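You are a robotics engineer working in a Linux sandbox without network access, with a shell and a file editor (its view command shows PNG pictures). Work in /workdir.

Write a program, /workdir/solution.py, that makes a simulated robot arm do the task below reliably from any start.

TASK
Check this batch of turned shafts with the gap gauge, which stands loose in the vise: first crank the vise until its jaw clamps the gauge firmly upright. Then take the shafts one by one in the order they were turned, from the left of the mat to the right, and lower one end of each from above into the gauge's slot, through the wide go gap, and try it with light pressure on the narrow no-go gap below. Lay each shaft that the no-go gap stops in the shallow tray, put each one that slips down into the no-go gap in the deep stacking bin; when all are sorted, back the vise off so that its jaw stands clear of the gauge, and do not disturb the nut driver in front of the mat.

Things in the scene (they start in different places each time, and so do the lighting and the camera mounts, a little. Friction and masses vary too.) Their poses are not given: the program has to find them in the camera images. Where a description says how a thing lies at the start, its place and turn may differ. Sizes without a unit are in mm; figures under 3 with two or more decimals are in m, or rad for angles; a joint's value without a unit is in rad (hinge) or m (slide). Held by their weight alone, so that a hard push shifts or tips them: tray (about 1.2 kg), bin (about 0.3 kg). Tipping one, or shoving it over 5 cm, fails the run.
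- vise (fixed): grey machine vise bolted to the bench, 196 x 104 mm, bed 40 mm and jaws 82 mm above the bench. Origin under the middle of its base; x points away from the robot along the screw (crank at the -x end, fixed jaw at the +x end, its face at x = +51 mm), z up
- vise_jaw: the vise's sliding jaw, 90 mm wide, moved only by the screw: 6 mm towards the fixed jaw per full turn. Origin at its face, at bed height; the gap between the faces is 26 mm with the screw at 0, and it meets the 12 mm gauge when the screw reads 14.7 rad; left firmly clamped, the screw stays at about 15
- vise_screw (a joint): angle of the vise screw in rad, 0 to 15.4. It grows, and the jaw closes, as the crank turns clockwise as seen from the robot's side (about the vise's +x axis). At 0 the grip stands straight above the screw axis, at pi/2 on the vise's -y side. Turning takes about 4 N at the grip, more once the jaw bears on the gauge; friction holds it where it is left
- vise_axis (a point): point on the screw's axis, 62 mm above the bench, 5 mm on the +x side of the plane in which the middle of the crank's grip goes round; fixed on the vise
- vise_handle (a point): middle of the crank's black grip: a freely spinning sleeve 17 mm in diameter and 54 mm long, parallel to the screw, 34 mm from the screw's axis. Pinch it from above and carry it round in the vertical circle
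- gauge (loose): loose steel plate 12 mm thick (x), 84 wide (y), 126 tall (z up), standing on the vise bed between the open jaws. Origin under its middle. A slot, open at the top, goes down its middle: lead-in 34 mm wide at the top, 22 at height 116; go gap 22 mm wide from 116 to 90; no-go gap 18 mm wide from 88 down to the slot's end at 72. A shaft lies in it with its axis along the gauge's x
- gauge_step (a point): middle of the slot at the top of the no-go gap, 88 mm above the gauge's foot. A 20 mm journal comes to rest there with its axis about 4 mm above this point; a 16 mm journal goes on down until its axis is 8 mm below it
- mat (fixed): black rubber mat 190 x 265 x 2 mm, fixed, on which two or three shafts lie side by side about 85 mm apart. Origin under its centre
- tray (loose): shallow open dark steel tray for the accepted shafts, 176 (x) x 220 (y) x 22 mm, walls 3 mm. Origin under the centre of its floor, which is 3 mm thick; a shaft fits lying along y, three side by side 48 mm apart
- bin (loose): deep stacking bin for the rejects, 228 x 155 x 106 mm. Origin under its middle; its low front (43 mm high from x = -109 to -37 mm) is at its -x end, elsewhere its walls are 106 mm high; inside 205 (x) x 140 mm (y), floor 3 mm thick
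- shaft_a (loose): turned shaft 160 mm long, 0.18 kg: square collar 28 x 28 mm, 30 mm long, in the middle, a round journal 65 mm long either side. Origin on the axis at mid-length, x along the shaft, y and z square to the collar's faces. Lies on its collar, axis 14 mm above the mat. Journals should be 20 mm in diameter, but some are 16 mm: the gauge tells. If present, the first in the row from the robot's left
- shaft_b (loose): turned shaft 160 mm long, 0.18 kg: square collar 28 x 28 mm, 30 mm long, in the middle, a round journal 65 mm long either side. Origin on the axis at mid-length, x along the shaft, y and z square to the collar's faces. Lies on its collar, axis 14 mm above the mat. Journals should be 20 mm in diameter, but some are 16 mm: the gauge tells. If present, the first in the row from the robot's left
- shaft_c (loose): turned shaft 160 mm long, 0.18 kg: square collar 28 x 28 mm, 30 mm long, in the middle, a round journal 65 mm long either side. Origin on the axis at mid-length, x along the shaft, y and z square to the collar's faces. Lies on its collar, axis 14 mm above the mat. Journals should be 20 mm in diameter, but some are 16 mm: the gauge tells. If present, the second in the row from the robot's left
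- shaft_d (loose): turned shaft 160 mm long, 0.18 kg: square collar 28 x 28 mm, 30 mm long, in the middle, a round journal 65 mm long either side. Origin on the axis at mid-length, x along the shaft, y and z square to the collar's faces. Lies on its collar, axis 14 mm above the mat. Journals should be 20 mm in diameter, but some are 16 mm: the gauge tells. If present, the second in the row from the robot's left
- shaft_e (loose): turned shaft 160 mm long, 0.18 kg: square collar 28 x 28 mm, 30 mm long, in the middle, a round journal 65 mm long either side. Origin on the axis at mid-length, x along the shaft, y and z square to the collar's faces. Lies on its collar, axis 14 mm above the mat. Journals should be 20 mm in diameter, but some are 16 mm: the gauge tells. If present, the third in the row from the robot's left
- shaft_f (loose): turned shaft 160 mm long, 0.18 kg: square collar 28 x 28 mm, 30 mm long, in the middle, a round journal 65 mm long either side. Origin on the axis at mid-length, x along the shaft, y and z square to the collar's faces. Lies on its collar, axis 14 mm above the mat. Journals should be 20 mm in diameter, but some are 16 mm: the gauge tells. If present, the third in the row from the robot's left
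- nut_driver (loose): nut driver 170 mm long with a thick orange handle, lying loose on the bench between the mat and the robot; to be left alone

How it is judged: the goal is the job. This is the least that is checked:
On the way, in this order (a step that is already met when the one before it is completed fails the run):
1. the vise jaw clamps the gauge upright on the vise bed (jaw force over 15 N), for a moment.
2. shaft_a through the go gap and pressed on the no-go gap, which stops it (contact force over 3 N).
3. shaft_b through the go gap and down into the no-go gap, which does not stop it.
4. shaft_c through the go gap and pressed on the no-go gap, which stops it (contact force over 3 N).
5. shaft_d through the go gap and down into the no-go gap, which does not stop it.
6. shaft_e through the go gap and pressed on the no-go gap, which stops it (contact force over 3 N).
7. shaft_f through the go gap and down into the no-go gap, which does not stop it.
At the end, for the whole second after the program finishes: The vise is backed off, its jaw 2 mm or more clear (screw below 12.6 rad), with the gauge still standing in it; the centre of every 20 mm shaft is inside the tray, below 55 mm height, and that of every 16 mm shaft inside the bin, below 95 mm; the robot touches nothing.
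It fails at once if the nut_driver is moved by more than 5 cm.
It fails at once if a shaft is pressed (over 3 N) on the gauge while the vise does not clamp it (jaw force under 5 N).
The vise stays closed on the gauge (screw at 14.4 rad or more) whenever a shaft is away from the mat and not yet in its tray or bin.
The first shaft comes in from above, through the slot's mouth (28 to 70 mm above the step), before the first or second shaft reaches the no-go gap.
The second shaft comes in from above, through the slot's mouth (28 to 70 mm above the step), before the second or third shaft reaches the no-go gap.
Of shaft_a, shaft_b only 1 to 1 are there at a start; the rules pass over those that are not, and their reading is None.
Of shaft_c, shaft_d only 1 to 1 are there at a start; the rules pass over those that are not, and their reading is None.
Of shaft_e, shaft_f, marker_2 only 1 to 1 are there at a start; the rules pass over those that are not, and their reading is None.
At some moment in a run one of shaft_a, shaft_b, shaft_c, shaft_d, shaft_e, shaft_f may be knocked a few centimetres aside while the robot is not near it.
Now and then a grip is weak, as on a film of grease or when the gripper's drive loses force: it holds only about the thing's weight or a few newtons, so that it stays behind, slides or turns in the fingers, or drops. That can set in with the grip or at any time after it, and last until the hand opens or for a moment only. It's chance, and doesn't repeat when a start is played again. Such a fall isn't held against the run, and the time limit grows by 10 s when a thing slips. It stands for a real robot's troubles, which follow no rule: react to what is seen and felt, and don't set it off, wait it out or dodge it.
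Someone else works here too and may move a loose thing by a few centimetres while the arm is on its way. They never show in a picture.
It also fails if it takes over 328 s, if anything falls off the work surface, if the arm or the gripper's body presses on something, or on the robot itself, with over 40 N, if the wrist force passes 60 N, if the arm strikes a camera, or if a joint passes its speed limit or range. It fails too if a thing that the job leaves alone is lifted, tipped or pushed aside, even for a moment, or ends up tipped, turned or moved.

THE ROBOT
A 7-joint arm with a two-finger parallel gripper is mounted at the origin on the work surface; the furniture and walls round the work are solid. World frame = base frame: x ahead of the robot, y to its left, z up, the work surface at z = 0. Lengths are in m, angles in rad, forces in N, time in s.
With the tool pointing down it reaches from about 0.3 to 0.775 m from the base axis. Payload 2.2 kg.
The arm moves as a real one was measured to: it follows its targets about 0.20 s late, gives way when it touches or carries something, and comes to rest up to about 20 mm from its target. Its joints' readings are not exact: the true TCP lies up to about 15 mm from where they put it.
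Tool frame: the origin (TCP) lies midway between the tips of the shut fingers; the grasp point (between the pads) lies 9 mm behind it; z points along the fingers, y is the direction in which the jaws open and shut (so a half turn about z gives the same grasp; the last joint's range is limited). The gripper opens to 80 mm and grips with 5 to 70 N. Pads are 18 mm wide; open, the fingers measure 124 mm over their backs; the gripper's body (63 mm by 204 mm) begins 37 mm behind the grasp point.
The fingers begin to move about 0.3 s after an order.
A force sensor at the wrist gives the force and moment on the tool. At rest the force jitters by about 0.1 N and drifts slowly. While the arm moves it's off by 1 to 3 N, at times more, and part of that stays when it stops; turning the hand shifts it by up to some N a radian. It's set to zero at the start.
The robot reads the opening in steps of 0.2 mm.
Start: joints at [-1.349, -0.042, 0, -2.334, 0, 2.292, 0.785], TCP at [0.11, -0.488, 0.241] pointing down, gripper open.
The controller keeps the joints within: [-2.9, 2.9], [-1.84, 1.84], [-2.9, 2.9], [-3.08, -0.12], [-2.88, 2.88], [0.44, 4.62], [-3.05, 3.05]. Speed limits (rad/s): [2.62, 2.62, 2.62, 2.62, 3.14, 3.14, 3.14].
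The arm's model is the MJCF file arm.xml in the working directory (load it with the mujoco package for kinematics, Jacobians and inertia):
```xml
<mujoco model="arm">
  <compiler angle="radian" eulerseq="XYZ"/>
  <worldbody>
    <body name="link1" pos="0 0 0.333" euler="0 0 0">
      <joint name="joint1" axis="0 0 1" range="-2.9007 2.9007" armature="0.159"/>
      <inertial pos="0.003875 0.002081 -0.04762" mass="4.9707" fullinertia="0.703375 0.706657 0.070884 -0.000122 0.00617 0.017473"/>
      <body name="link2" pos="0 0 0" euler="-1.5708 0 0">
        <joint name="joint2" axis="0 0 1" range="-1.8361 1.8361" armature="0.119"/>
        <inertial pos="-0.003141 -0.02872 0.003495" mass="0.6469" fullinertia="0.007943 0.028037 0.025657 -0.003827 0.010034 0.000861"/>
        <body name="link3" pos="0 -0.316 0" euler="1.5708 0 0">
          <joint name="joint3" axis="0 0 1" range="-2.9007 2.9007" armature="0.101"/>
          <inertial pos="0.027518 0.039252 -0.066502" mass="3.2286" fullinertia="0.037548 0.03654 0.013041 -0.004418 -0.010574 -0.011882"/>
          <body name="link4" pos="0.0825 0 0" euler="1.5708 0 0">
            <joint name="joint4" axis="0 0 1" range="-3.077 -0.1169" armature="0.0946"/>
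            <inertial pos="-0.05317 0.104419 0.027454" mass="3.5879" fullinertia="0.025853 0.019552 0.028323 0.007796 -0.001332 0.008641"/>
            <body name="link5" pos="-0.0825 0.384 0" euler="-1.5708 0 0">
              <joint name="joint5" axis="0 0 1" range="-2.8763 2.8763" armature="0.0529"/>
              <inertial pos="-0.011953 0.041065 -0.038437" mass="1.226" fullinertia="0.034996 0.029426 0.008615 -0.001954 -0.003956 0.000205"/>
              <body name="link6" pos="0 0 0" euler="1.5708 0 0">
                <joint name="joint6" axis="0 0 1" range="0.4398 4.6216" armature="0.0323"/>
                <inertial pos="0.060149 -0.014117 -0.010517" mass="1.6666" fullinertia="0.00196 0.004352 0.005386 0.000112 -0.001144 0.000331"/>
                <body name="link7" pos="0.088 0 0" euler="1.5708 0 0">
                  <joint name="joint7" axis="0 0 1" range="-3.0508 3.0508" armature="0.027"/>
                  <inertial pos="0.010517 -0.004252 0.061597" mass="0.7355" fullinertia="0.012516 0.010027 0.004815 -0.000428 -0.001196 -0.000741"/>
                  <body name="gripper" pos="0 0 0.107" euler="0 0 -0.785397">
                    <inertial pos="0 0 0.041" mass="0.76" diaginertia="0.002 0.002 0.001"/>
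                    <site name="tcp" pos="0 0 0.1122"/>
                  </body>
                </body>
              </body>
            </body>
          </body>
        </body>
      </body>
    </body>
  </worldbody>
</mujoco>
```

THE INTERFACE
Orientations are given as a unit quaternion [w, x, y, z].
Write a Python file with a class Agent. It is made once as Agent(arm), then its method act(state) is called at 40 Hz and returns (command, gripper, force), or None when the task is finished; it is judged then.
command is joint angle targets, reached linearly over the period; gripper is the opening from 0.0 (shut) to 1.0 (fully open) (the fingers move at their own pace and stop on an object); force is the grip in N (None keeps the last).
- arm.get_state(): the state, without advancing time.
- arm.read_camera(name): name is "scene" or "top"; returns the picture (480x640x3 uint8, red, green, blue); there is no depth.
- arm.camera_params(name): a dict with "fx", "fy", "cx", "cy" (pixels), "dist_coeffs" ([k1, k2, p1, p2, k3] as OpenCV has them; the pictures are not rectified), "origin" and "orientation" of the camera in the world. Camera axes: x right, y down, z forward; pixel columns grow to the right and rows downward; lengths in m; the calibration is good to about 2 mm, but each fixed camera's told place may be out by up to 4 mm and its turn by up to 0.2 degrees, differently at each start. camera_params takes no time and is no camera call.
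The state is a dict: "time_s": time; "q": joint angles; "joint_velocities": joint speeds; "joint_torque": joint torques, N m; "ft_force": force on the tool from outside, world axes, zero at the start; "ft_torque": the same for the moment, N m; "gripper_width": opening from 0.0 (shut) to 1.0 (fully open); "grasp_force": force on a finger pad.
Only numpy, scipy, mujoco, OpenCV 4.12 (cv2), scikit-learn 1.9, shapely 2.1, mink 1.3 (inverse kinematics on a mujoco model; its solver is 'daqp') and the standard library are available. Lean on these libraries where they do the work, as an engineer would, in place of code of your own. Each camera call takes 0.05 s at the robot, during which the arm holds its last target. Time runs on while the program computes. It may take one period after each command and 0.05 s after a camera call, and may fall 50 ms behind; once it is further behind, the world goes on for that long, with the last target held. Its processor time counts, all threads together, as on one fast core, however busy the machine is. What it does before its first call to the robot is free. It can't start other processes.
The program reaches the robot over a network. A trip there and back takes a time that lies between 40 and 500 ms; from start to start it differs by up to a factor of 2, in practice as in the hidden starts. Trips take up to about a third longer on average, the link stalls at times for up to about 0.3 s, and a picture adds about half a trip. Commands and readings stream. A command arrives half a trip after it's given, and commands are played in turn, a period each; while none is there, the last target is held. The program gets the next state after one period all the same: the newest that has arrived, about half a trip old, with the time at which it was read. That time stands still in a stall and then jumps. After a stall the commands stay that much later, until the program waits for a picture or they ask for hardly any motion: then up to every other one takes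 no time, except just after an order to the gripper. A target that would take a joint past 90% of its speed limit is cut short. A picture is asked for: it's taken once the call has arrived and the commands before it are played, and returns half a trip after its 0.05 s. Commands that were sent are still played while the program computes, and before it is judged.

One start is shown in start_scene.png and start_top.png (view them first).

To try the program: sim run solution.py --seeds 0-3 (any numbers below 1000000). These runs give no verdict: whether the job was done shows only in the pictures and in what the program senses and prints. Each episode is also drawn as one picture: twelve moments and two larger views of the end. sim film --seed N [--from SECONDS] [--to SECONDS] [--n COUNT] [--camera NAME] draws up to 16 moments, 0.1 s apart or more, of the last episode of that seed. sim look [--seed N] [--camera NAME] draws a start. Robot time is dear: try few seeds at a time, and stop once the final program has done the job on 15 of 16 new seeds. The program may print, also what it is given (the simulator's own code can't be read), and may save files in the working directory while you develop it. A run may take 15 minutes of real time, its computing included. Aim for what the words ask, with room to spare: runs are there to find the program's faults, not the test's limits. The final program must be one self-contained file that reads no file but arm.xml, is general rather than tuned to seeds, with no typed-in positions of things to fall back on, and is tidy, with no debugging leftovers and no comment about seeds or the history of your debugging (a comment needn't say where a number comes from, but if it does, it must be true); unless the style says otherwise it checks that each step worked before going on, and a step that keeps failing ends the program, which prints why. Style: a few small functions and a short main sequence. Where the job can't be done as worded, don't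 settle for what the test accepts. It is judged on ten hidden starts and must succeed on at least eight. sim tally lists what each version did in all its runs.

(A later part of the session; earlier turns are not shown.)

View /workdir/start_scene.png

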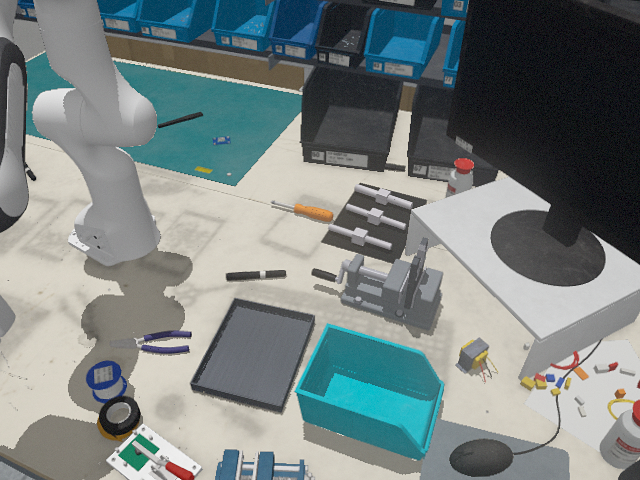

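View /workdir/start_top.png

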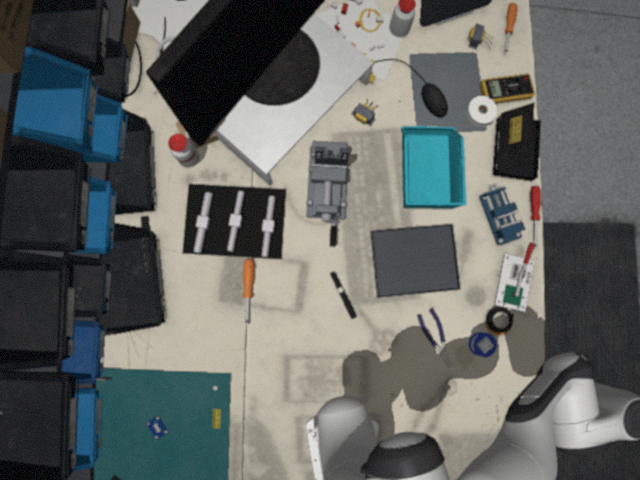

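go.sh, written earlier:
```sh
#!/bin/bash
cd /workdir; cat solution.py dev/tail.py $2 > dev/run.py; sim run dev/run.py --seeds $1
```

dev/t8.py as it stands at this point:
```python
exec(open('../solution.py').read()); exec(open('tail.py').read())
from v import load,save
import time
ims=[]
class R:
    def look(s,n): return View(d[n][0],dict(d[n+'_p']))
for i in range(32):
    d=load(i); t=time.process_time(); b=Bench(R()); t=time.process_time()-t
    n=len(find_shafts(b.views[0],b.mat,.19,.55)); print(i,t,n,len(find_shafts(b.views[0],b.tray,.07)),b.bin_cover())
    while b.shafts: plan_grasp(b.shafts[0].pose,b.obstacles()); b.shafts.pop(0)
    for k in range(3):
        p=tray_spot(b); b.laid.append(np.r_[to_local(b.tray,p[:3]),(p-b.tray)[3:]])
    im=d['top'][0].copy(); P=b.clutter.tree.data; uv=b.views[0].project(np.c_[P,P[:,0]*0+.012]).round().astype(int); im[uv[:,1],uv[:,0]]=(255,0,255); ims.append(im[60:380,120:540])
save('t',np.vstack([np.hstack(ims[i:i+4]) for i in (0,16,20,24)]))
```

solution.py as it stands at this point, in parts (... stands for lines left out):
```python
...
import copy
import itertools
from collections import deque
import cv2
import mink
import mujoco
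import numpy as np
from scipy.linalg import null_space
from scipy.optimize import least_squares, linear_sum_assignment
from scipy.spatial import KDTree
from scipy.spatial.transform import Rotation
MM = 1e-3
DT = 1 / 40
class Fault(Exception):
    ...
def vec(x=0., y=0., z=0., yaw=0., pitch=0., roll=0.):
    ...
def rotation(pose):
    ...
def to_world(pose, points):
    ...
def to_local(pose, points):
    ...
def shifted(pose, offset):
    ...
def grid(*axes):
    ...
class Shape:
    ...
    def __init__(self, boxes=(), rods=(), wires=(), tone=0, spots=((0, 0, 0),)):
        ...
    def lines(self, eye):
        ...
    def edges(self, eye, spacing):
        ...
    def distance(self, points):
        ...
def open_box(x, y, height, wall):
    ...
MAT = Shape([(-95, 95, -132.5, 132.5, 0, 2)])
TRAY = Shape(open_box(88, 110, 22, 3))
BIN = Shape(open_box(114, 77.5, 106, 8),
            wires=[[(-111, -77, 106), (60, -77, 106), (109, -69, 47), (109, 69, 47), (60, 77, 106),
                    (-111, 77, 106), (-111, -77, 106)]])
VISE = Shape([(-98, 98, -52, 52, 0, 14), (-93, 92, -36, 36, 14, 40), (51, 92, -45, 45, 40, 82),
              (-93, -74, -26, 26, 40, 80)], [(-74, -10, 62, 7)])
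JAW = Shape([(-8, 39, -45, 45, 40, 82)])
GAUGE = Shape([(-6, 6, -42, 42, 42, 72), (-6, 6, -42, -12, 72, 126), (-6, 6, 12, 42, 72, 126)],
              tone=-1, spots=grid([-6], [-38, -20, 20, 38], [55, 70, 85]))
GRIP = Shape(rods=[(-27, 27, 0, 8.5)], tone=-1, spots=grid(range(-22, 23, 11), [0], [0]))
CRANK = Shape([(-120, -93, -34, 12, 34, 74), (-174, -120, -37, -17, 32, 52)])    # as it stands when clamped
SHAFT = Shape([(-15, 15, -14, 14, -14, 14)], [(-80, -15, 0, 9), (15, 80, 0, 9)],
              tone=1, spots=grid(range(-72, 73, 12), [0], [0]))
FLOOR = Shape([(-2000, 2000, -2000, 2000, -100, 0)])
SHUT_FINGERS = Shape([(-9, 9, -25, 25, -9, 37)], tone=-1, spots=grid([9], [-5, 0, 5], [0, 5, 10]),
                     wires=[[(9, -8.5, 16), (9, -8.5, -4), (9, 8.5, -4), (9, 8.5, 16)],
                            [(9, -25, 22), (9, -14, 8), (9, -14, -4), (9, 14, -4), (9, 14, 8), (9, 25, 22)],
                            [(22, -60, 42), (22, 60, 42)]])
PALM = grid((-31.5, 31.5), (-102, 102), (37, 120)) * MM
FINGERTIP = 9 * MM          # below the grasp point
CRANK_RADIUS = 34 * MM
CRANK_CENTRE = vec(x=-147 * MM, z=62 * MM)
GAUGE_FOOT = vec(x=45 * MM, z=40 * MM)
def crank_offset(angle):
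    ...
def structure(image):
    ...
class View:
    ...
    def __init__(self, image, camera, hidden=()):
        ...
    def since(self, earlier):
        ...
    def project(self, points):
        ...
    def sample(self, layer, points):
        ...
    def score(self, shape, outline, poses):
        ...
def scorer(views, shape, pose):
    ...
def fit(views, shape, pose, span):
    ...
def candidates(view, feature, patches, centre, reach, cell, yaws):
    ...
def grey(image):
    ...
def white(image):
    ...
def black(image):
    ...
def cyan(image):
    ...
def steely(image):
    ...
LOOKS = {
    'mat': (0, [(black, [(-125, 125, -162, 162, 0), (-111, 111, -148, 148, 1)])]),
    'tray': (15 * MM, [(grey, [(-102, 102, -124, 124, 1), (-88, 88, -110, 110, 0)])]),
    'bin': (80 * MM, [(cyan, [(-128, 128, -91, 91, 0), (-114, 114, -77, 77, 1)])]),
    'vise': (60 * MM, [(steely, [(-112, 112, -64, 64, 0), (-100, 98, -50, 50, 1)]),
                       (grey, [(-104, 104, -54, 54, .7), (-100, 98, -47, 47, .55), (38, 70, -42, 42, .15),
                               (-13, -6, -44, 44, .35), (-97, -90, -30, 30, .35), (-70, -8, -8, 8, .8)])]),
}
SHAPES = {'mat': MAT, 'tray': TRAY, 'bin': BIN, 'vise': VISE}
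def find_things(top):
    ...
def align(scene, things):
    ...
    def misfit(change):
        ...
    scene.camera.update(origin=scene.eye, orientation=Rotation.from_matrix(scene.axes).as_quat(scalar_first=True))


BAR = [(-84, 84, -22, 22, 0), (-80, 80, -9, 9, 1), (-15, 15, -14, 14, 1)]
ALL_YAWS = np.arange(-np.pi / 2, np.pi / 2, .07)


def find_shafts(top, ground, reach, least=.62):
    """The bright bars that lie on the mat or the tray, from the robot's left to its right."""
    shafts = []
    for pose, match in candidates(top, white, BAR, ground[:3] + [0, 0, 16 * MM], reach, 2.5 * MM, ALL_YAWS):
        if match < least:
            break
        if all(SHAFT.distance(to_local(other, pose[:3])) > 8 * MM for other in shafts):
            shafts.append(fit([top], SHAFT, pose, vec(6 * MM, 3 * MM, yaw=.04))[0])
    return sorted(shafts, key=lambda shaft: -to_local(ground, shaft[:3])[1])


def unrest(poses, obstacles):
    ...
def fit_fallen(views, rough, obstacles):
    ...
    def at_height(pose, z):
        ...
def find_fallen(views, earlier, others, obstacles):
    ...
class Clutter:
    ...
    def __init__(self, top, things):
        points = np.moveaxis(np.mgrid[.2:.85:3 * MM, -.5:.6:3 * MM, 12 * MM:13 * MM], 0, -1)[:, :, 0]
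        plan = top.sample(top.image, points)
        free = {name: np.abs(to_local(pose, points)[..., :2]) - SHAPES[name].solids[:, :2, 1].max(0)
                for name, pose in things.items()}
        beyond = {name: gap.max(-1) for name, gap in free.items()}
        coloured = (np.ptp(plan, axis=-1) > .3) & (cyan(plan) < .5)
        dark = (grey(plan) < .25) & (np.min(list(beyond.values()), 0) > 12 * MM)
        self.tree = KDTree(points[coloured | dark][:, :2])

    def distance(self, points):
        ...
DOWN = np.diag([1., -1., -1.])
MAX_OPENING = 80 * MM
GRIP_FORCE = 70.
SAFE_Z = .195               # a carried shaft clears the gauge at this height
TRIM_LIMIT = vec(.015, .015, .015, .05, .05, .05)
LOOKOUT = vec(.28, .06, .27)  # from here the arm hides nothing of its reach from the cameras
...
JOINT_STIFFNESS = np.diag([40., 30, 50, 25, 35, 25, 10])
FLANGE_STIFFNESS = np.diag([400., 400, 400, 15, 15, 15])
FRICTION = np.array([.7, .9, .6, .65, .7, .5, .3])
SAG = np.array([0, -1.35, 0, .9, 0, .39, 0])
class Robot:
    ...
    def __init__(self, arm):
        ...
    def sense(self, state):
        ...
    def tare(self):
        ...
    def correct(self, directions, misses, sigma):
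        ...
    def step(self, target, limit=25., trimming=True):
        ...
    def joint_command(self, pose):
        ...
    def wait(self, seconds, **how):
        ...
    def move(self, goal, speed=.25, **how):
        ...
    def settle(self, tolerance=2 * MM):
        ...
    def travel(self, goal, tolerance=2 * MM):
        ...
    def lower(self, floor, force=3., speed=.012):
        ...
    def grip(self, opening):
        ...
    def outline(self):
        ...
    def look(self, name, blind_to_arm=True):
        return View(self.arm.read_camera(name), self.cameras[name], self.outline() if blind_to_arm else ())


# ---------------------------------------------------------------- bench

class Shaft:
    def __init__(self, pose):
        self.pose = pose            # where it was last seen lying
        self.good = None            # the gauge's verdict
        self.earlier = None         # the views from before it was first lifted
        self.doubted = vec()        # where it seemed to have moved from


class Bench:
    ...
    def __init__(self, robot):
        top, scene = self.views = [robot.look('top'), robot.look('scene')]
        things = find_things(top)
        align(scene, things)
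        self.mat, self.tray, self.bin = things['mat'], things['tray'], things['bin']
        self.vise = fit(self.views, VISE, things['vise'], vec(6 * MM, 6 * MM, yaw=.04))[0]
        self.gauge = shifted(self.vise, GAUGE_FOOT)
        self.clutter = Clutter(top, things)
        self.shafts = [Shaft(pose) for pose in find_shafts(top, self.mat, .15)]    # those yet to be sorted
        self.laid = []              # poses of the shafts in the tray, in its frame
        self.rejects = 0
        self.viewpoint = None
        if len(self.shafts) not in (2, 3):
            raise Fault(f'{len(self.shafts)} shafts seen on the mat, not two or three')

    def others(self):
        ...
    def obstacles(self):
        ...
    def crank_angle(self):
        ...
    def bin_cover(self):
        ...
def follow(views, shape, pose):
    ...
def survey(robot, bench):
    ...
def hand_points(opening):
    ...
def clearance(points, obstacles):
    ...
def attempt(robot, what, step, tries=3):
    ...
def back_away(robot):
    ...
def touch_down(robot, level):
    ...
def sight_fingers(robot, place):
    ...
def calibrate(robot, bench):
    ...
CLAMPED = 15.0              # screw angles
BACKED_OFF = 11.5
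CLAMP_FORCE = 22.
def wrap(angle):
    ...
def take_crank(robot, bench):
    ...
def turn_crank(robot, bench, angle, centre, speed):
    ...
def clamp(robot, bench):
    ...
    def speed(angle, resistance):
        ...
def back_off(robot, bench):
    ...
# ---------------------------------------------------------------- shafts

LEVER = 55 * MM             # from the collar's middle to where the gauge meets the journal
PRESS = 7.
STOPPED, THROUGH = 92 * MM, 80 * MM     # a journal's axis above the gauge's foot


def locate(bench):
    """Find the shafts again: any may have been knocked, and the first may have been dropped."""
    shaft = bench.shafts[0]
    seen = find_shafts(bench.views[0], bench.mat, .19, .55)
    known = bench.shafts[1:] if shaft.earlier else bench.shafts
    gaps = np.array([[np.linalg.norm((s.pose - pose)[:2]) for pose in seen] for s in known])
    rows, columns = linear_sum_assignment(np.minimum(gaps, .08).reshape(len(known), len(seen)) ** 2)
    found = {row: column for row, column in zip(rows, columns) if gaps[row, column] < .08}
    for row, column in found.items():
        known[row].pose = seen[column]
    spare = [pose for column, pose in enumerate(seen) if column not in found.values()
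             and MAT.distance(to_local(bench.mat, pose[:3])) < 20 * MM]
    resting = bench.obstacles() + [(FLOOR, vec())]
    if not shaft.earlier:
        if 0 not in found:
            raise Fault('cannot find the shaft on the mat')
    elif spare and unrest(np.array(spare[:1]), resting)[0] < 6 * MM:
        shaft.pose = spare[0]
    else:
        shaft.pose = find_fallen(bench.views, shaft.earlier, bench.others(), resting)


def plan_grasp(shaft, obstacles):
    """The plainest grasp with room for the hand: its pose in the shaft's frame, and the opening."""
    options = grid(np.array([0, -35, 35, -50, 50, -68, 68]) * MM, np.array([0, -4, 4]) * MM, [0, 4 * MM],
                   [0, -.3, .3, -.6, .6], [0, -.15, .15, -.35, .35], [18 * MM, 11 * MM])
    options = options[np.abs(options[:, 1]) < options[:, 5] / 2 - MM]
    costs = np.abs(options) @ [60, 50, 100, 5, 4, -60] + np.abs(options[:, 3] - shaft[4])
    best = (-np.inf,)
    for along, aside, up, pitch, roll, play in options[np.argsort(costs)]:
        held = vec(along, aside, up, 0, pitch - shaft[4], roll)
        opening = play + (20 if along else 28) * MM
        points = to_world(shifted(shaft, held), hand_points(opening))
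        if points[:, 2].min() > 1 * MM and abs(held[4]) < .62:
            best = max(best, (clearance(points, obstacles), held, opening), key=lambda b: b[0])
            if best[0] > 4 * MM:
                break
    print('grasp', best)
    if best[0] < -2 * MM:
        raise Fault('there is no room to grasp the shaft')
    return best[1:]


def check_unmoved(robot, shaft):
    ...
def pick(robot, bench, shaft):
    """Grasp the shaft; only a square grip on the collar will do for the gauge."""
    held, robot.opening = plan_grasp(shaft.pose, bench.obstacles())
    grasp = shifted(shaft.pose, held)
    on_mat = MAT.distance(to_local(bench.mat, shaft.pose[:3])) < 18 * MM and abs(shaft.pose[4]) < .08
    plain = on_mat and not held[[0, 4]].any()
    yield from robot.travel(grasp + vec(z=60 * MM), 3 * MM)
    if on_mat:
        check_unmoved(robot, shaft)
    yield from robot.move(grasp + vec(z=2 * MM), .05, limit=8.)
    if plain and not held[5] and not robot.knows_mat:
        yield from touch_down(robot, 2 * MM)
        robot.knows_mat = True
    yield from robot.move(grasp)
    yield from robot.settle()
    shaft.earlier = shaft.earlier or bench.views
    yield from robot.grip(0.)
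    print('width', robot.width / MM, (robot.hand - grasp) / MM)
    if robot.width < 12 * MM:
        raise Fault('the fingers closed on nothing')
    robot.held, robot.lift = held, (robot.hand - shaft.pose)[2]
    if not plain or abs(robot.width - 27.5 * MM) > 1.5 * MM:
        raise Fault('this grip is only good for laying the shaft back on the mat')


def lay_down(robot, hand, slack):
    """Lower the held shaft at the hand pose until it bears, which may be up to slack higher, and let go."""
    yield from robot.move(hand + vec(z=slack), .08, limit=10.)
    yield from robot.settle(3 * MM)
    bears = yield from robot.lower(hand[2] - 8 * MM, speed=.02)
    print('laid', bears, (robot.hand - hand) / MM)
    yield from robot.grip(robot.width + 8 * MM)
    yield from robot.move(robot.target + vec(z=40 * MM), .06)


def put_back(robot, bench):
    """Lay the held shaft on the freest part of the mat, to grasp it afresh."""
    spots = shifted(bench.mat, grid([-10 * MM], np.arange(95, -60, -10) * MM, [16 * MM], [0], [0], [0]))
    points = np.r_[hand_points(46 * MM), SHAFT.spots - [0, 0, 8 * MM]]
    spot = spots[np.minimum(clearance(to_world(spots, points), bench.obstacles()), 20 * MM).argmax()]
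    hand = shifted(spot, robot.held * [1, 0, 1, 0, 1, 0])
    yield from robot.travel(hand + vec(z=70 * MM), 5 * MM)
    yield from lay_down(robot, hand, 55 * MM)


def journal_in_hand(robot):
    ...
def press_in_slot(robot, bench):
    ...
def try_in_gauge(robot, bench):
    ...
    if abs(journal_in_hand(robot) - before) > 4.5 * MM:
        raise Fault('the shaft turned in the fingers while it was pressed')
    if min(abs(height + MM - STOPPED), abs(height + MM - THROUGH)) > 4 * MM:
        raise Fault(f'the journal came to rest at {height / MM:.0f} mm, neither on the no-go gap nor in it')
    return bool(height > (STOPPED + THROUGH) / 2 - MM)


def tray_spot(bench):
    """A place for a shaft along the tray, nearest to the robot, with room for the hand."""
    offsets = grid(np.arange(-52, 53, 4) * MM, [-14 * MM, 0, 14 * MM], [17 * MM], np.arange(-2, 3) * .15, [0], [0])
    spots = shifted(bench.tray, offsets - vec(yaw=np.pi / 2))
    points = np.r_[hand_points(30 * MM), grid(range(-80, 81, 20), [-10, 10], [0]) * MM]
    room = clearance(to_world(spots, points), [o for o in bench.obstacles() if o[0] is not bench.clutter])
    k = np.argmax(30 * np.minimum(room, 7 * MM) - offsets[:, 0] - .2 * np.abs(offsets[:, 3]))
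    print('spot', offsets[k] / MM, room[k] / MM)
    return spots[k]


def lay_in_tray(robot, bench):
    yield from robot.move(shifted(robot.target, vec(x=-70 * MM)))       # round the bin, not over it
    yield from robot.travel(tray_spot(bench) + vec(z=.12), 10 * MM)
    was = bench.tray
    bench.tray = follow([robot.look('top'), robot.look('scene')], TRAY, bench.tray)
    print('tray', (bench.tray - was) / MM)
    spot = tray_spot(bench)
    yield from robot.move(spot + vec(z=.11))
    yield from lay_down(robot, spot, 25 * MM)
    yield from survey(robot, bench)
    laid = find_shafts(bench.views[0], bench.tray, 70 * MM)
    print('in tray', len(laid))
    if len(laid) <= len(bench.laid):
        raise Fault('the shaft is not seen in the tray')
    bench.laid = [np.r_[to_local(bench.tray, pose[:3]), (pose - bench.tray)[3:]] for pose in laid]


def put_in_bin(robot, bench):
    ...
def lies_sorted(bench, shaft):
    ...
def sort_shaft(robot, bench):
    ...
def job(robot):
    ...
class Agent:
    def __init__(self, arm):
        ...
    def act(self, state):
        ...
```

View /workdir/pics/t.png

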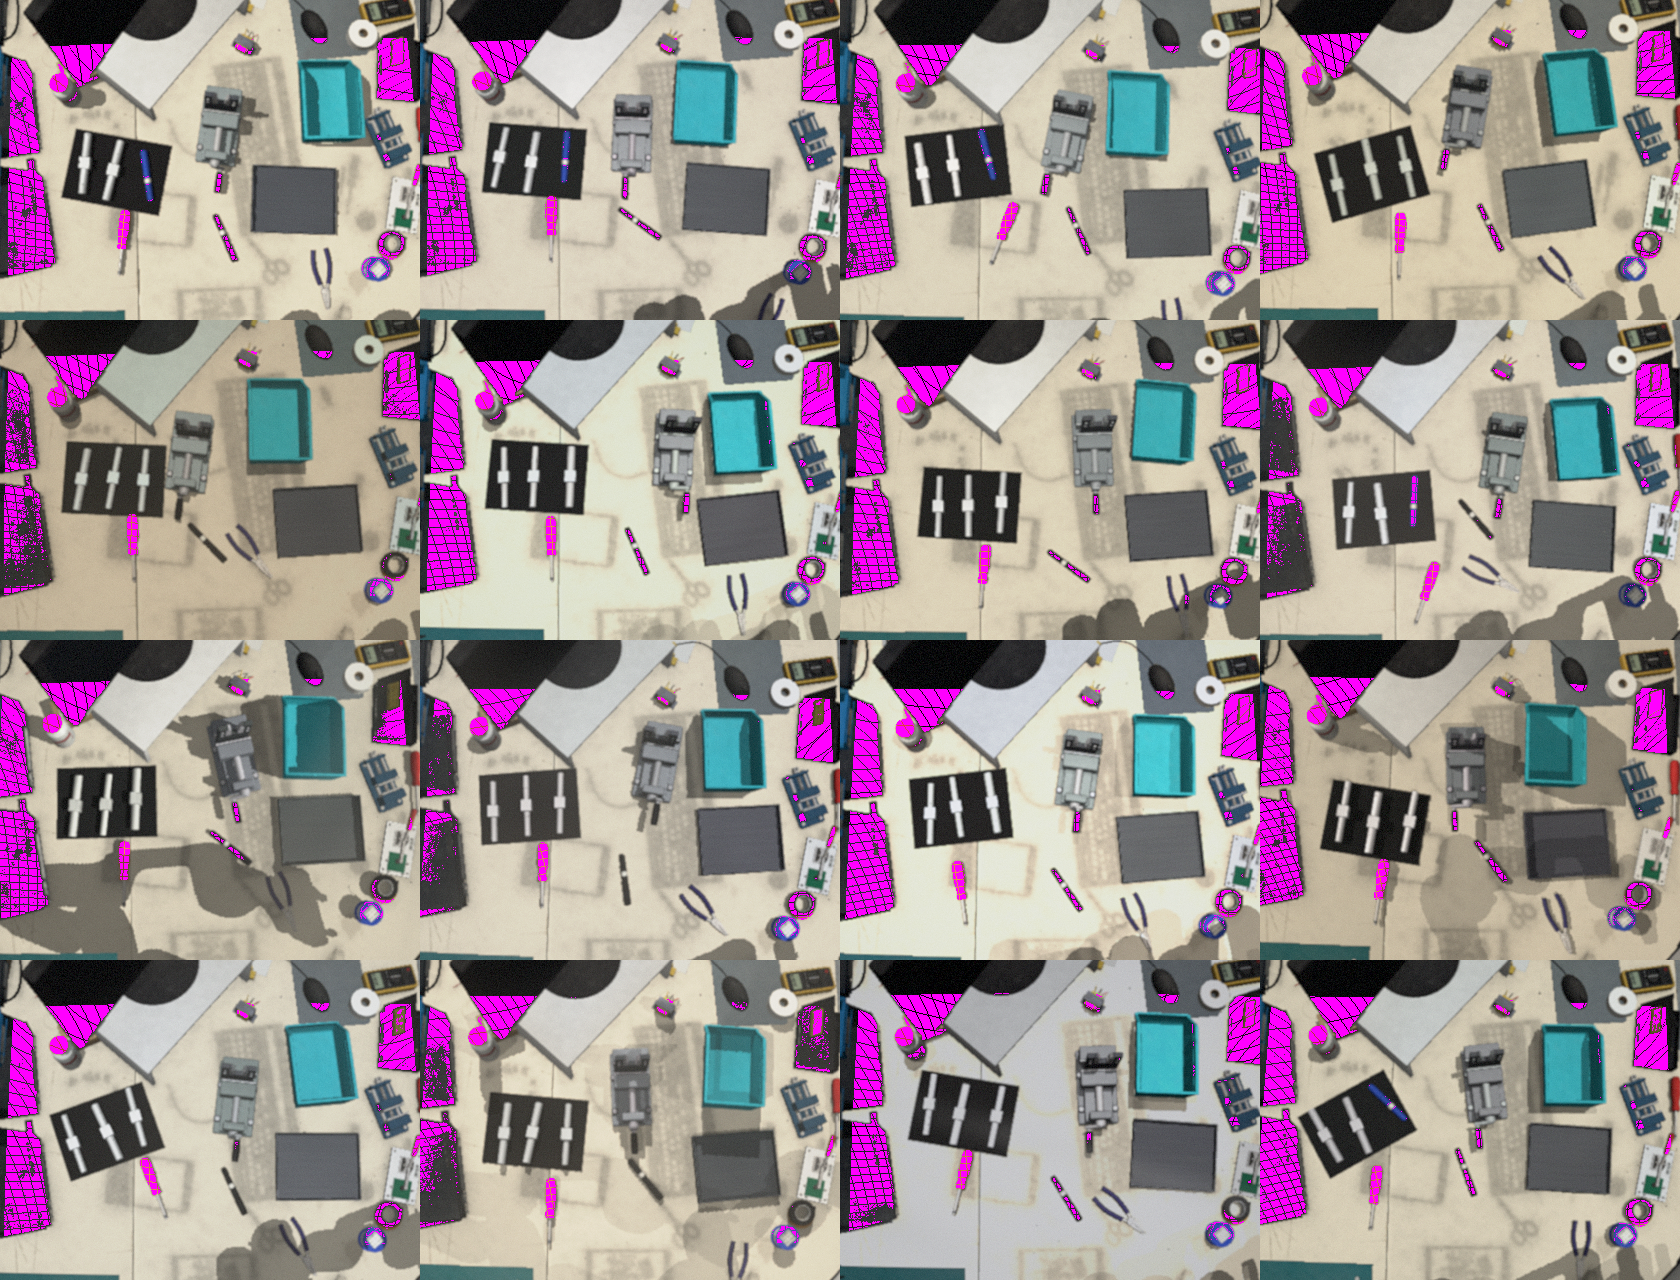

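```bash
cd /workdir; cat > dev/ed.py <<'E'
s=open('/workdir/solution.py').read()
def rep(a,b):
    global s
    assert s.count(a)==1,(s.count(a),a)
    s=s.replace(a,b)
def cut(a,b,new):
    global s
    i=s.index(a);j=s.index(b,i); s=s[:i]+new+s[j:]
def done(): open('/workdir/solution.py','w').write(s)
E
cd dev; python - <<'E'
from ed import *
cut("        free = {name: np.abs","        self.tree",'''        near = {name: (np.abs(to_local(pose, points)) < SHAPES[name].solids[..., 1].max(0) + 25 * MM).all(-1)
                for name, pose in things.items()}
        coloured = (np.ptp(plan, axis=-1) > .25) & (np.ptp(plan, axis=-1) > plan.max(-1) / 2) & ~near['bin']
        dark = (grey(plan) < .32) & ~np.any(list(near.values()), 0)
''')
rep("        self.earlier = None         # the views from before it was first lifted\n","        self.lifted = False\n        self.earlier = None         # views in which it lay on the mat\n")
cut("def locate(","def plan_grasp",'''def locate(bench):
    """Find the shafts again: any may have been knocked, and the first may have been dropped."""
    shaft = bench.shafts[0]
    seen = find_shafts(bench.views[0], bench.mat, .19)
    known = bench.shafts[1:] if shaft.lifted else bench.shafts
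    gaps = np.reshape([np.linalg.norm((s.pose - pose)[:2]) for s in known for pose in seen], (len(known), len(seen)))
    pairs = [(i, j) for i, j in zip(*linear_sum_assignment(np.minimum(gaps, .08) ** 2)) if gaps[i, j] < .08]
    for i, j in pairs:
        known[i].pose, known[i].earlier = seen[j], bench.views
    if shaft.earlier is bench.views and not shaft.lifted:
        return
    resting = bench.obstacles() + [(FLOOR, vec())]
    spare = [pose for j, pose in enumerate(seen) if j not in dict(pairs).values()
             and lies_on_mat(bench, pose) and unrest(pose[None], resting)[0] < 6 * MM]
    shaft.pose = spare[0] if spare else find_fallen(bench.views, shaft.earlier, bench.others(), resting)


def lies_on_mat(bench, pose):
    return MAT.distance(to_local(bench.mat, pose[:3])) < 18 * MM and abs(pose[4]) < .08


''')
rep("    on_mat = MAT.distance(to_local(bench.mat, shaft.pose[:3])) < 18 * MM and abs(shaft.pose[4]) < .08\n","    on_mat = lies_on_mat(bench, shaft.pose)\n")
rep("    shaft.earlier = shaft.earlier or bench.views\n","    shaft.lifted = True\n")
rep("def __init__(self, pose):\n        self.pose = pose ","def __init__(self, pose, views):\n        self.pose = pose ")
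rep("self.earlier = None         #","self.earlier = views        #")
rep("Shaft(pose) for","Shaft(pose, self.views) for")
rep("def find_shafts(top, ground, reach, least=.62):","def find_shafts(top, ground, reach):")
rep("match < least","match < .62")
cut("def tray_spot","def lay_in_tray",'''def tray_spot(bench):
    """A place for a shaft along the tray, nearest to the robot, with room for the hand.

    Only where the bin leaves no room does the hand lean away from it and let go a little above the floor.
    """
    points = np.r_[hand_points(30 * MM), grid(range(-80, 81, 20), [-10, 10], [0]) * MM]
    obstacles = [(shape, pose) for shape, pose in bench.obstacles() if shape in (TRAY, BIN, CRANK, SHAFT)]
    for above, roll in ((0, 0), (8 * MM, .2), (18 * MM, .35), (32 * MM, .45), (60 * MM, 0)):
        offsets = grid(np.arange(-48, 49, 4) * MM, [-14 * MM, 14 * MM], [17 * MM], [-.15, 0, .15], [0], [0])
        lying = shifted(bench.tray, offsets - vec(yaw=np.pi / 2))
        spots = lying + vec(z=above, roll=roll)
        room = np.minimum(clearance(to_world(spots, points), obstacles),
                          clearance(to_world(lying, SHAFT.spots), obstacles) - 14 * MM)
        k = np.argmax(30 * np.minimum(room, 7 * MM) - offsets[:, 0] - .2 * np.abs(offsets[:, 3]))
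        if room[k] > 3.5 * MM:
            print('spot', offsets[k] / MM, room[k] / MM, above)
            return spots[k], above
    raise Fault('there is no room in the tray')


''')
rep("tray_spot(bench) + vec(z=.12)","tray_spot(bench)[0] + vec(z=.12)")
rep('''    spot = tray_spot(bench)
    yield from robot.move(spot + vec(z=.11))
    yield from lay_down(robot, spot, 25 * MM)''','''    spot, above = tray_spot(bench)
    yield from robot.move(spot + vec(z=.11))
    yield from lay_down(robot, spot, 25 * MM, 0 if above else 8 * MM)''')
rep('''def lay_down(robot, hand, slack):
    """Lower the held shaft at the hand pose until it bears, which may be up to slack higher, and let go."""
    yield from robot.move(hand + vec(z=slack), .08, limit=10.)''','''def lay_down(robot, hand, higher, lower):
    """Lower the held shaft until it bears, which may be higher or lower than the hand pose, and let go."""
    yield from robot.move(hand + vec(z=higher), .08, limit=10.)''')
rep("hand[2] - 8 * MM, speed","hand[2] - lower, speed")
rep("lay_down(robot, hand, 55 * MM)","lay_down(robot, hand, 55 * MM, 15 * MM)")
done()
E
sed -i 's/p=tray_spot(b);/p=tray_spot(b)[0]; p[2]=.017; p[5]=0;/; s/,.19,.55/,.19/' t8.py; python t8.py | grep spot | awk '{print $NF}' | sort | uniq -c;  ./go.sh 0-3
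```

```text
     73 0
      3 0.008
     14 0.018
      6 0.032
seed 0: ran (164.0 s, 15.41 s of it while the program computed)
  peaks (forces smoothed over 0.04 s; joint_speed as a share of its limit): {'wrist_N': 27.63, 'joint_speed': 0.71}; upsets: ['shaft_a knocked at 46.3 s']
  printed:
       0.0 DIAMETERS [21.0, 17.0]
       8.9 touch 2.443
      11.5 sight [-0.63  3.95] 0.326
      13.7 sight [0.4  4.93] 0.267
      16.7 sight [ 3.6 -2.7] 0.371
      41.6 centre [-0.    2.3   4.09]
      46.9 clamp 14.924 14.806
      46.9 fallen 
       [514.04 429.62  10.54  -0.01  -0.01   0.  ] 0.09 
       [633.57  45.53 127.94   1.25   0.16   0.  ] -0.04 
       [619.18  -1.81 130.46   1.35   0.2    0.  ] -0.00 
       [588.66  24.34  88.68   1.5   -0.91   0.  ] -0.00 
       [590.86  32.05  91.68   1.13   0.25   0.  ] -0.06 
       [421.79 417.01  14.84   0.21  -0.06   0.  ] 0.39 
       [593.62  39.11  92.47   1.36   0.69   0.  ] -0.05
      46.9 grasp (np.float64(0.026835287354201633), array([0.  , 0.  , 0.  , 0.  , 0.06, 0.  ]), np.float64(0.046))
      59.0 hover [-0.9   1.65 -0.  ] 0.330
      64.6 width 27.161 [  2.34   2.33  15.    -0.05 -11.14   7.26]
      64.6 sorting a shaft: this grip is only good for laying the shaft back on the mat
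      74.6 laid True [ 0.16  0.33 15.06  0.08 -0.53  0.43]
      80.2 grasp (np.float64(0.022999999999999993), array([0., 0., 0., 0., 0., 0.]), np.float64(0.046))
      85.7 hover [-2.7   4.05  0.  ] 0.386
      87.5 sorting a shaft: the fingers came down on something
      92.6 grasp (np.float64(0.023), array([0., 0., 0., 0., 0., 0.]), np.float64(0.046))
      97.8 hover [-2.55  2.85  0.  ] 0.383
      99.5 sorting a shaft: the fingers came down on something
     104.5 grasp (np.float64(0.023), array([0., 0., 0., 0., 0., 0.]), np.float64(0.046))
     109.7 hover [-2.1  3.9  0. ] 0.385
     111.4 sorting a shaft: the fingers came down on something
     116.5 grasp (np.float64(0.022999999999999993), array([0., 0., 0., 0., 0., 0.]), np.float64(0.046))
     121.7 hover [-2.1   4.35  0.  ] 0.384
     123.3 sorting a shaft: the fingers came down on something
     128.4 grasp (np.float64(0.023), array([0., 0., 0., 0., 0., 0.]), np.float64(0.046))
     133.4 hover [-2.4  3.   0. ] 0.384
     135.2 sorting a shaft: the fingers came down on something
     140.4 grasp (np.float64(0.023), array([0., 0., 0., 0., 0., 0.]), np.float64(0.046))
     145.6 hover [-1.95  3.15  0.  ] 0.385
     147.3 sorting a shaft: the fingers came down on something
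     152.4 grasp (np.float64(0.023), array([0., 0., 0., 0., 0., 0.]), np.float64(0.046))
     157.7 hover [-2.55  2.85  0.  ] 0.386
     159.4 sorting a shaft: the fingers came down on something
     162.4 Stopped: gave up sorting a shaft after 8 tries
     162.4 errors [ 2.81  2.14  1.64 -3.55  2.06 -3.04  0.    1.21  2.88 -0.31] /workdir/data/run_1799224552000048894.pkl
seed 1: ran (234.02 s, 9.53 s of it while the program computed)
  peaks (forces smoothed over 0.04 s; joint_speed as a share of its limit): {'wrist_N': 27.27, 'joint_speed': 0.69}; upsets: ['shaft_c knocked at 38.8 s']
  printed:
       0.0 DIAMETERS [17.0, 20.0, 17.0]
       9.2 touch 2.325
      11.8 sight [-6.28 10.78] 0.432
      14.0 sight [-1.39  2.38] 0.375
      17.1 sight [2.68 0.97] 0.378
      41.7 centre [-0.    1.14  1.91]
      46.7 clamp 14.897 14.786
      46.7 grasp (np.float64(0.004732275633429697), array([-0.04,  0.  ,  0.  ,  0.  ,  0.  ,  0.  ]), np.float64(0.031))
      51.7 hover [ -0.9  -31.95   0.  ] 0.537
      51.7 sorting a shaft: the shaft has been moved
      57.2 grasp (np.float64(0.004732275633429697), array([-0.04,  0.  ,  0.  ,  0.  ,  0.  ,  0.  ]), np.float64(0.031))
      62.4 hover [ -0.9  -31.95   0.  ] 0.536
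      68.0 width 14.406 [ 3.84 -4.12  8.75 -8.54 -0.65 -0.83]
      68.0 sorting a shaft: this grip is only good for laying the shaft back on the mat
      78.9 laid True [ 0.09  0.12  8.8  -0.19  0.18 -0.18]
      83.9 grasp (np.float64(0.01717133799483924), array([0., 0., 0., 0., 0., 0.]), np.float64(0.046))
      88.9 hover [-2.1  3.9  0. ] 0.490
      91.7 touch 0.763
      93.5 width 27.611 [ 0.31  1.8   0.34  1.44 -2.95  1.58]
      96.8 inhand 15.521 15.575 -0.626 0.243
      96.8 sorting a shaft: the shaft has shifted in the fingers
     106.2 laid True [ 0.22  0.21 -0.   -1.45 -0.83 -0.1 ]
     111.1 grasp (np.float64(0.01613214520494124), array([0., 0., 0., 0., 0., 0.]), np.float64(0.046))
     116.0 hover [-3.45  3.15  0.  ] 0.491
     119.7 width 27.461 [ 0.54  1.65  1.59  0.84 -1.45  1.35]
     123.0 inhand 15.371 15.875 -0.626 0.241
     123.0 sorting a shaft: the shaft has shifted in the fingers
     132.3 laid True [ 0.1   0.09  1.49 -1.26 -0.37 -0.25]
     137.6 grasp (np.float64(0.01599073865754621), array([0., 0., 0., 0., 0., 0.]), np.float64(0.046))
     142.5 hover [-3.    3.15  0.  ] 0.493
     146.2 width 27.461 [ 0.87  1.48  1.49  0.78 -1.6   1.43]
     149.5 inhand 15.071 17.975 -0.626 0.235
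     149.5 sorting a shaft: the shaft has shifted in the fingers
     159.1 laid True [ 0.31  0.23  1.43 -1.54 -0.7  -0.15]
     164.2 grasp (np.float64(0.016122026919170213), array([0., 0., 0., 0., 0., 0.]), np.float64(0.046))
     169.3 hover [-2.85  3.15  0.  ] 0.492
     172.8 width 27.461 [ 0.66  1.69  1.64  0.83 -1.58  1.33]
     176.3 inhand 15.904 14.738 -0.614 0.250
     176.3 sorting a shaft: the shaft has shifted in the fingers
     185.8 laid True [ 0.11  0.04  1.55 -1.72 -0.31 -0.32]
     190.9 grasp (np.float64(0.01599073865754621), array([0., 0., 0., 0., 0., 0.]), np.float64(0.046))
     196.0 hover [-2.7  3.3  0. ] 0.496
     199.6 width 27.461 [ 0.8   1.62  1.46  0.77 -1.53  1.35]
     203.3 inhand 14.577 17.167 -0.618 0.241
     203.3 sorting a shaft: the shaft has shifted in the fingers
     213.1 laid True [ 0.12  0.04  1.36 -1.9  -0.34 -0.33]
     218.0 grasp (np.float64(0.01570144165058495), array([0., 0., 0., 0., 0., 0.]), np.float64(0.046))
     223.0 hover [-2.85  3.3   0.  ] 0.497
     226.6 width 27.461 [ 0.63  1.69  1.36  0.77 -1.62  1.41]
     230.1 inhand 15.071 16.475 -0.626 0.250
     230.1 sorting a shaft: the shaft has shifted in the fingers
     232.2 Stopped: gave up sorting a shaft after 8 tries
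     232.2 errors [ 2.84  3.3   2.19 -3.26  1.21 -2.36  0.   -4.97  9.69 -0.14] /workdir/data/run_1799224623363840727.pkl
seed 2: ran (168.07 s, 6.63 s of it while the program computed)
  peaks (forces smoothed over 0.04 s; joint_speed as a share of its limit): {'wrist_N': 26.16, 'joint_speed': 0.71}; upsets: ['tray was moved 19 mm at 4.1 s', 'shaft_c knocked at 58.0 s']
  printed:
       0.0 DIAMETERS [19.0, 19.0]
       8.9 touch 2.416
      11.3 sight [1.27 4.07] 0.403
      13.3 sight [-2.    4.84] 0.376
      16.6 sight [ 2.52 -5.66] 0.447
      43.0 centre [0.   1.71 0.37]
      47.7 clamp 14.901 14.926
      47.7 grasp (np.float64(0.019223190504341413), array([0., 0., 0., 0., 0., 0.]), np.float64(0.046))
      52.4 hover [-0.75 -1.65  0.  ] 0.534
      55.2 touch 0.672
      57.0 width 27.461 [ 1.32  0.47  0.36 -2.43 -1.66  0.09]
      59.6 inhand 2.833 4.886 -0.078 0.207
      67.0 height 89.662 [-2.32 -0.33  6.7 ] [  1.09  -0.32 -57.97]
      69.4 inhand 3.000 3.340 0.002 0.212
      69.4 GOOD
      70.2 spot [-48. -14.  17.   0.   0.   0.] 7.000 0
      73.0 tray [ 0.5   0.72  0.   -6.    0.    0.  ]
      73.0 spot [-48. -14.  17.   0.   0.   0.] 7.000 0
      77.4 laid True [ 0.06 -0.1   0.18  0.1  -0.63  0.91]
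      82.1 in tray 1
      82.1 grasp (np.float64(0.031), array([0., 0., 0., 0., 0., 0.]), np.float64(0.046))
      86.7 hover [-0.45 -1.65  0.  ] 0.494
      90.3 width 27.461 [ 0.27  0.12  1.07 -0.1   0.01 -0.16]
      93.2 inhand 2.651 -3.691 -0.042 0.236
      99.8 height 96.332 [-2.9  -0.41  7.01] [  0.94  -0.27 -50.6 ]
     102.1 inhand 2.594 -4.242 -0.062 0.236
     102.1 sorting a shaft: the journal came to rest at 96 mm, neither on the no-go gap nor in it
     110.9 laid True [ 0.41  0.34  8.17  0.02 -0.73  0.96]
     115.8 grasp (np.float64(0.031), array([0., 0., 0., 0., 0., 0.]), np.float64(0.046))
     120.8 hover [ 1.2  -3.15  0.  ] 0.431
     124.5 width 27.461 [ 0.35 -0.06  0.98 -0.16  0.05 -0.12]
     127.8 inhand 1.870 3.269 -0.054 0.221
     135.5 height 89.444 [-2.17 -0.32  7.09] [  1.07  -0.17 -57.58]
     138.0 inhand 1.858 3.338 -0.058 0.221
     138.0 GOOD
     138.8 spot [ 4. 14. 17.  0.  0.  0.] 7.000 0
     141.7 tray [ 0.07  1.05  0.   -4.    0.    0.  ]
     141.7 spot [ 4. 14. 17.  0.  0.  0.] 7.000 0
     146.3 laid True [ 0.07  0.05  0.77  0.04 -0.3   1.04]
     150.6 in tray 2
     161.1 centre [-0.    2.69 -0.71]
     165.7 open 11.563
     165.7 errors [ 4.25  3.49  2.83 -4.66  2.11 -1.38  0.    2.28  1.73  0.09] /workdir/data/run_1799224552681051341.pkl
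seed 3: ran (150.07 s, 6.58 s of it while the program computed)
  peaks (forces smoothed over 0.04 s; joint_speed as a share of its limit): {'wrist_N': 25.82, 'joint_speed': 0.77}; upsets: ['tray was moved 25 mm at 3.8 s', 'shaft_c knocked at 32.3 s']
  printed:
       0.0 DIAMETERS [16.5, 19.5]
       8.8 touch 2.509
      11.4 sight [-1.12  0.33] 0.437
      13.2 sight [-1.62  3.66] 0.394
      16.4 sight [ 0.07 -4.99] 0.493
      37.6 centre [-0.   3.8  0.5]
      42.3 clamp 14.893 14.926
      42.3 grasp (np.float64(0.006471527819018309), array([0.04, 0.  , 0.  , 0.  , 0.  , 0.  ]), np.float64(0.031))
      47.3 hover [ 4.35 -4.05  0.  ] 0.322
      50.9 width 15.006 [ 0.69 -0.05  1.21 -0.54 -1.19  0.27]
      50.9 sorting a shaft: this grip is only good for laying the shaft back on the mat
      58.8 laid True [ 0.89  0.06 24.02 -0.98 -0.37 -0.28]
      63.9 grasp (np.float64(0.013999999999999999), array([0., 0., 0., 0., 0., 0.]), np.float64(0.046))
      68.9 hover [-0.3 -1.8  0. ] 0.434
      71.7 touch 0.359
      73.8 width 27.461 [ 0.74  0.59  0.04 -0.14 -1.26  1.04]
      76.0 inhand -1.203 2.800 -0.010 0.179
      85.0 height 78.103 [-1.98 -0.87  7.4 ] [  2.83  -0.05 -69.86]
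      87.9 inhand -1.655 3.020 -0.014 0.179
      87.9 REJECT
      90.6 bin [-0.01 -0.15  0.   -2.    0.    0.  ]
      97.7 cover 0.000 0.114
      97.7 grasp (np.float64(0.031000000000000007), array([0., 0., 0., 0., 0., 0.]), np.float64(0.046))
     102.3 hover [ 3.75 -2.85  0.  ] 0.388
     106.0 width 27.461 [ 0.2   0.15  1.02 -0.08  0.01 -0.19]
     108.8 inhand -0.936 1.830 -0.036 0.173
     116.5 height 89.150 [-2.68 -0.44  7.27] [  1.1   -1.51 -57.83]
     119.0 inhand -0.175 1.650 -0.030 0.177
     119.0 GOOD
     119.9 spot [-48.  14.  17.   0.   0.   0.] 7.000 0
     123.1 tray [ 0.62  0.25  0.   -8.    0.    0.  ]
     123.1 spot [-48. -14.  17.   0.   0.   0.] 7.000 0
     127.5 laid True [ 0.32 -0.44  1.01  0.01 -1.31  3.2 ]
     132.1 in tray 1
     143.2 centre [-0.    4.63 -1.63]
     147.7 open 11.583
     147.7 errors [ 3.75  2.63  2.85 -6.21  1.72 -1.87 -0.    0.2  -1.24  0.13] /workdir/data/run_1799224569846078859.pkl
seed 0 drawn, picture: /workdir/pics/film_45_0.png
seed 1 drawn, picture: /workdir/pics/film_45_1.png
seed 2 drawn, picture: /workdir/pics/film_45_2.png
seed 3 drawn, picture: /workdir/pics/film_45_3.png
4 run
```

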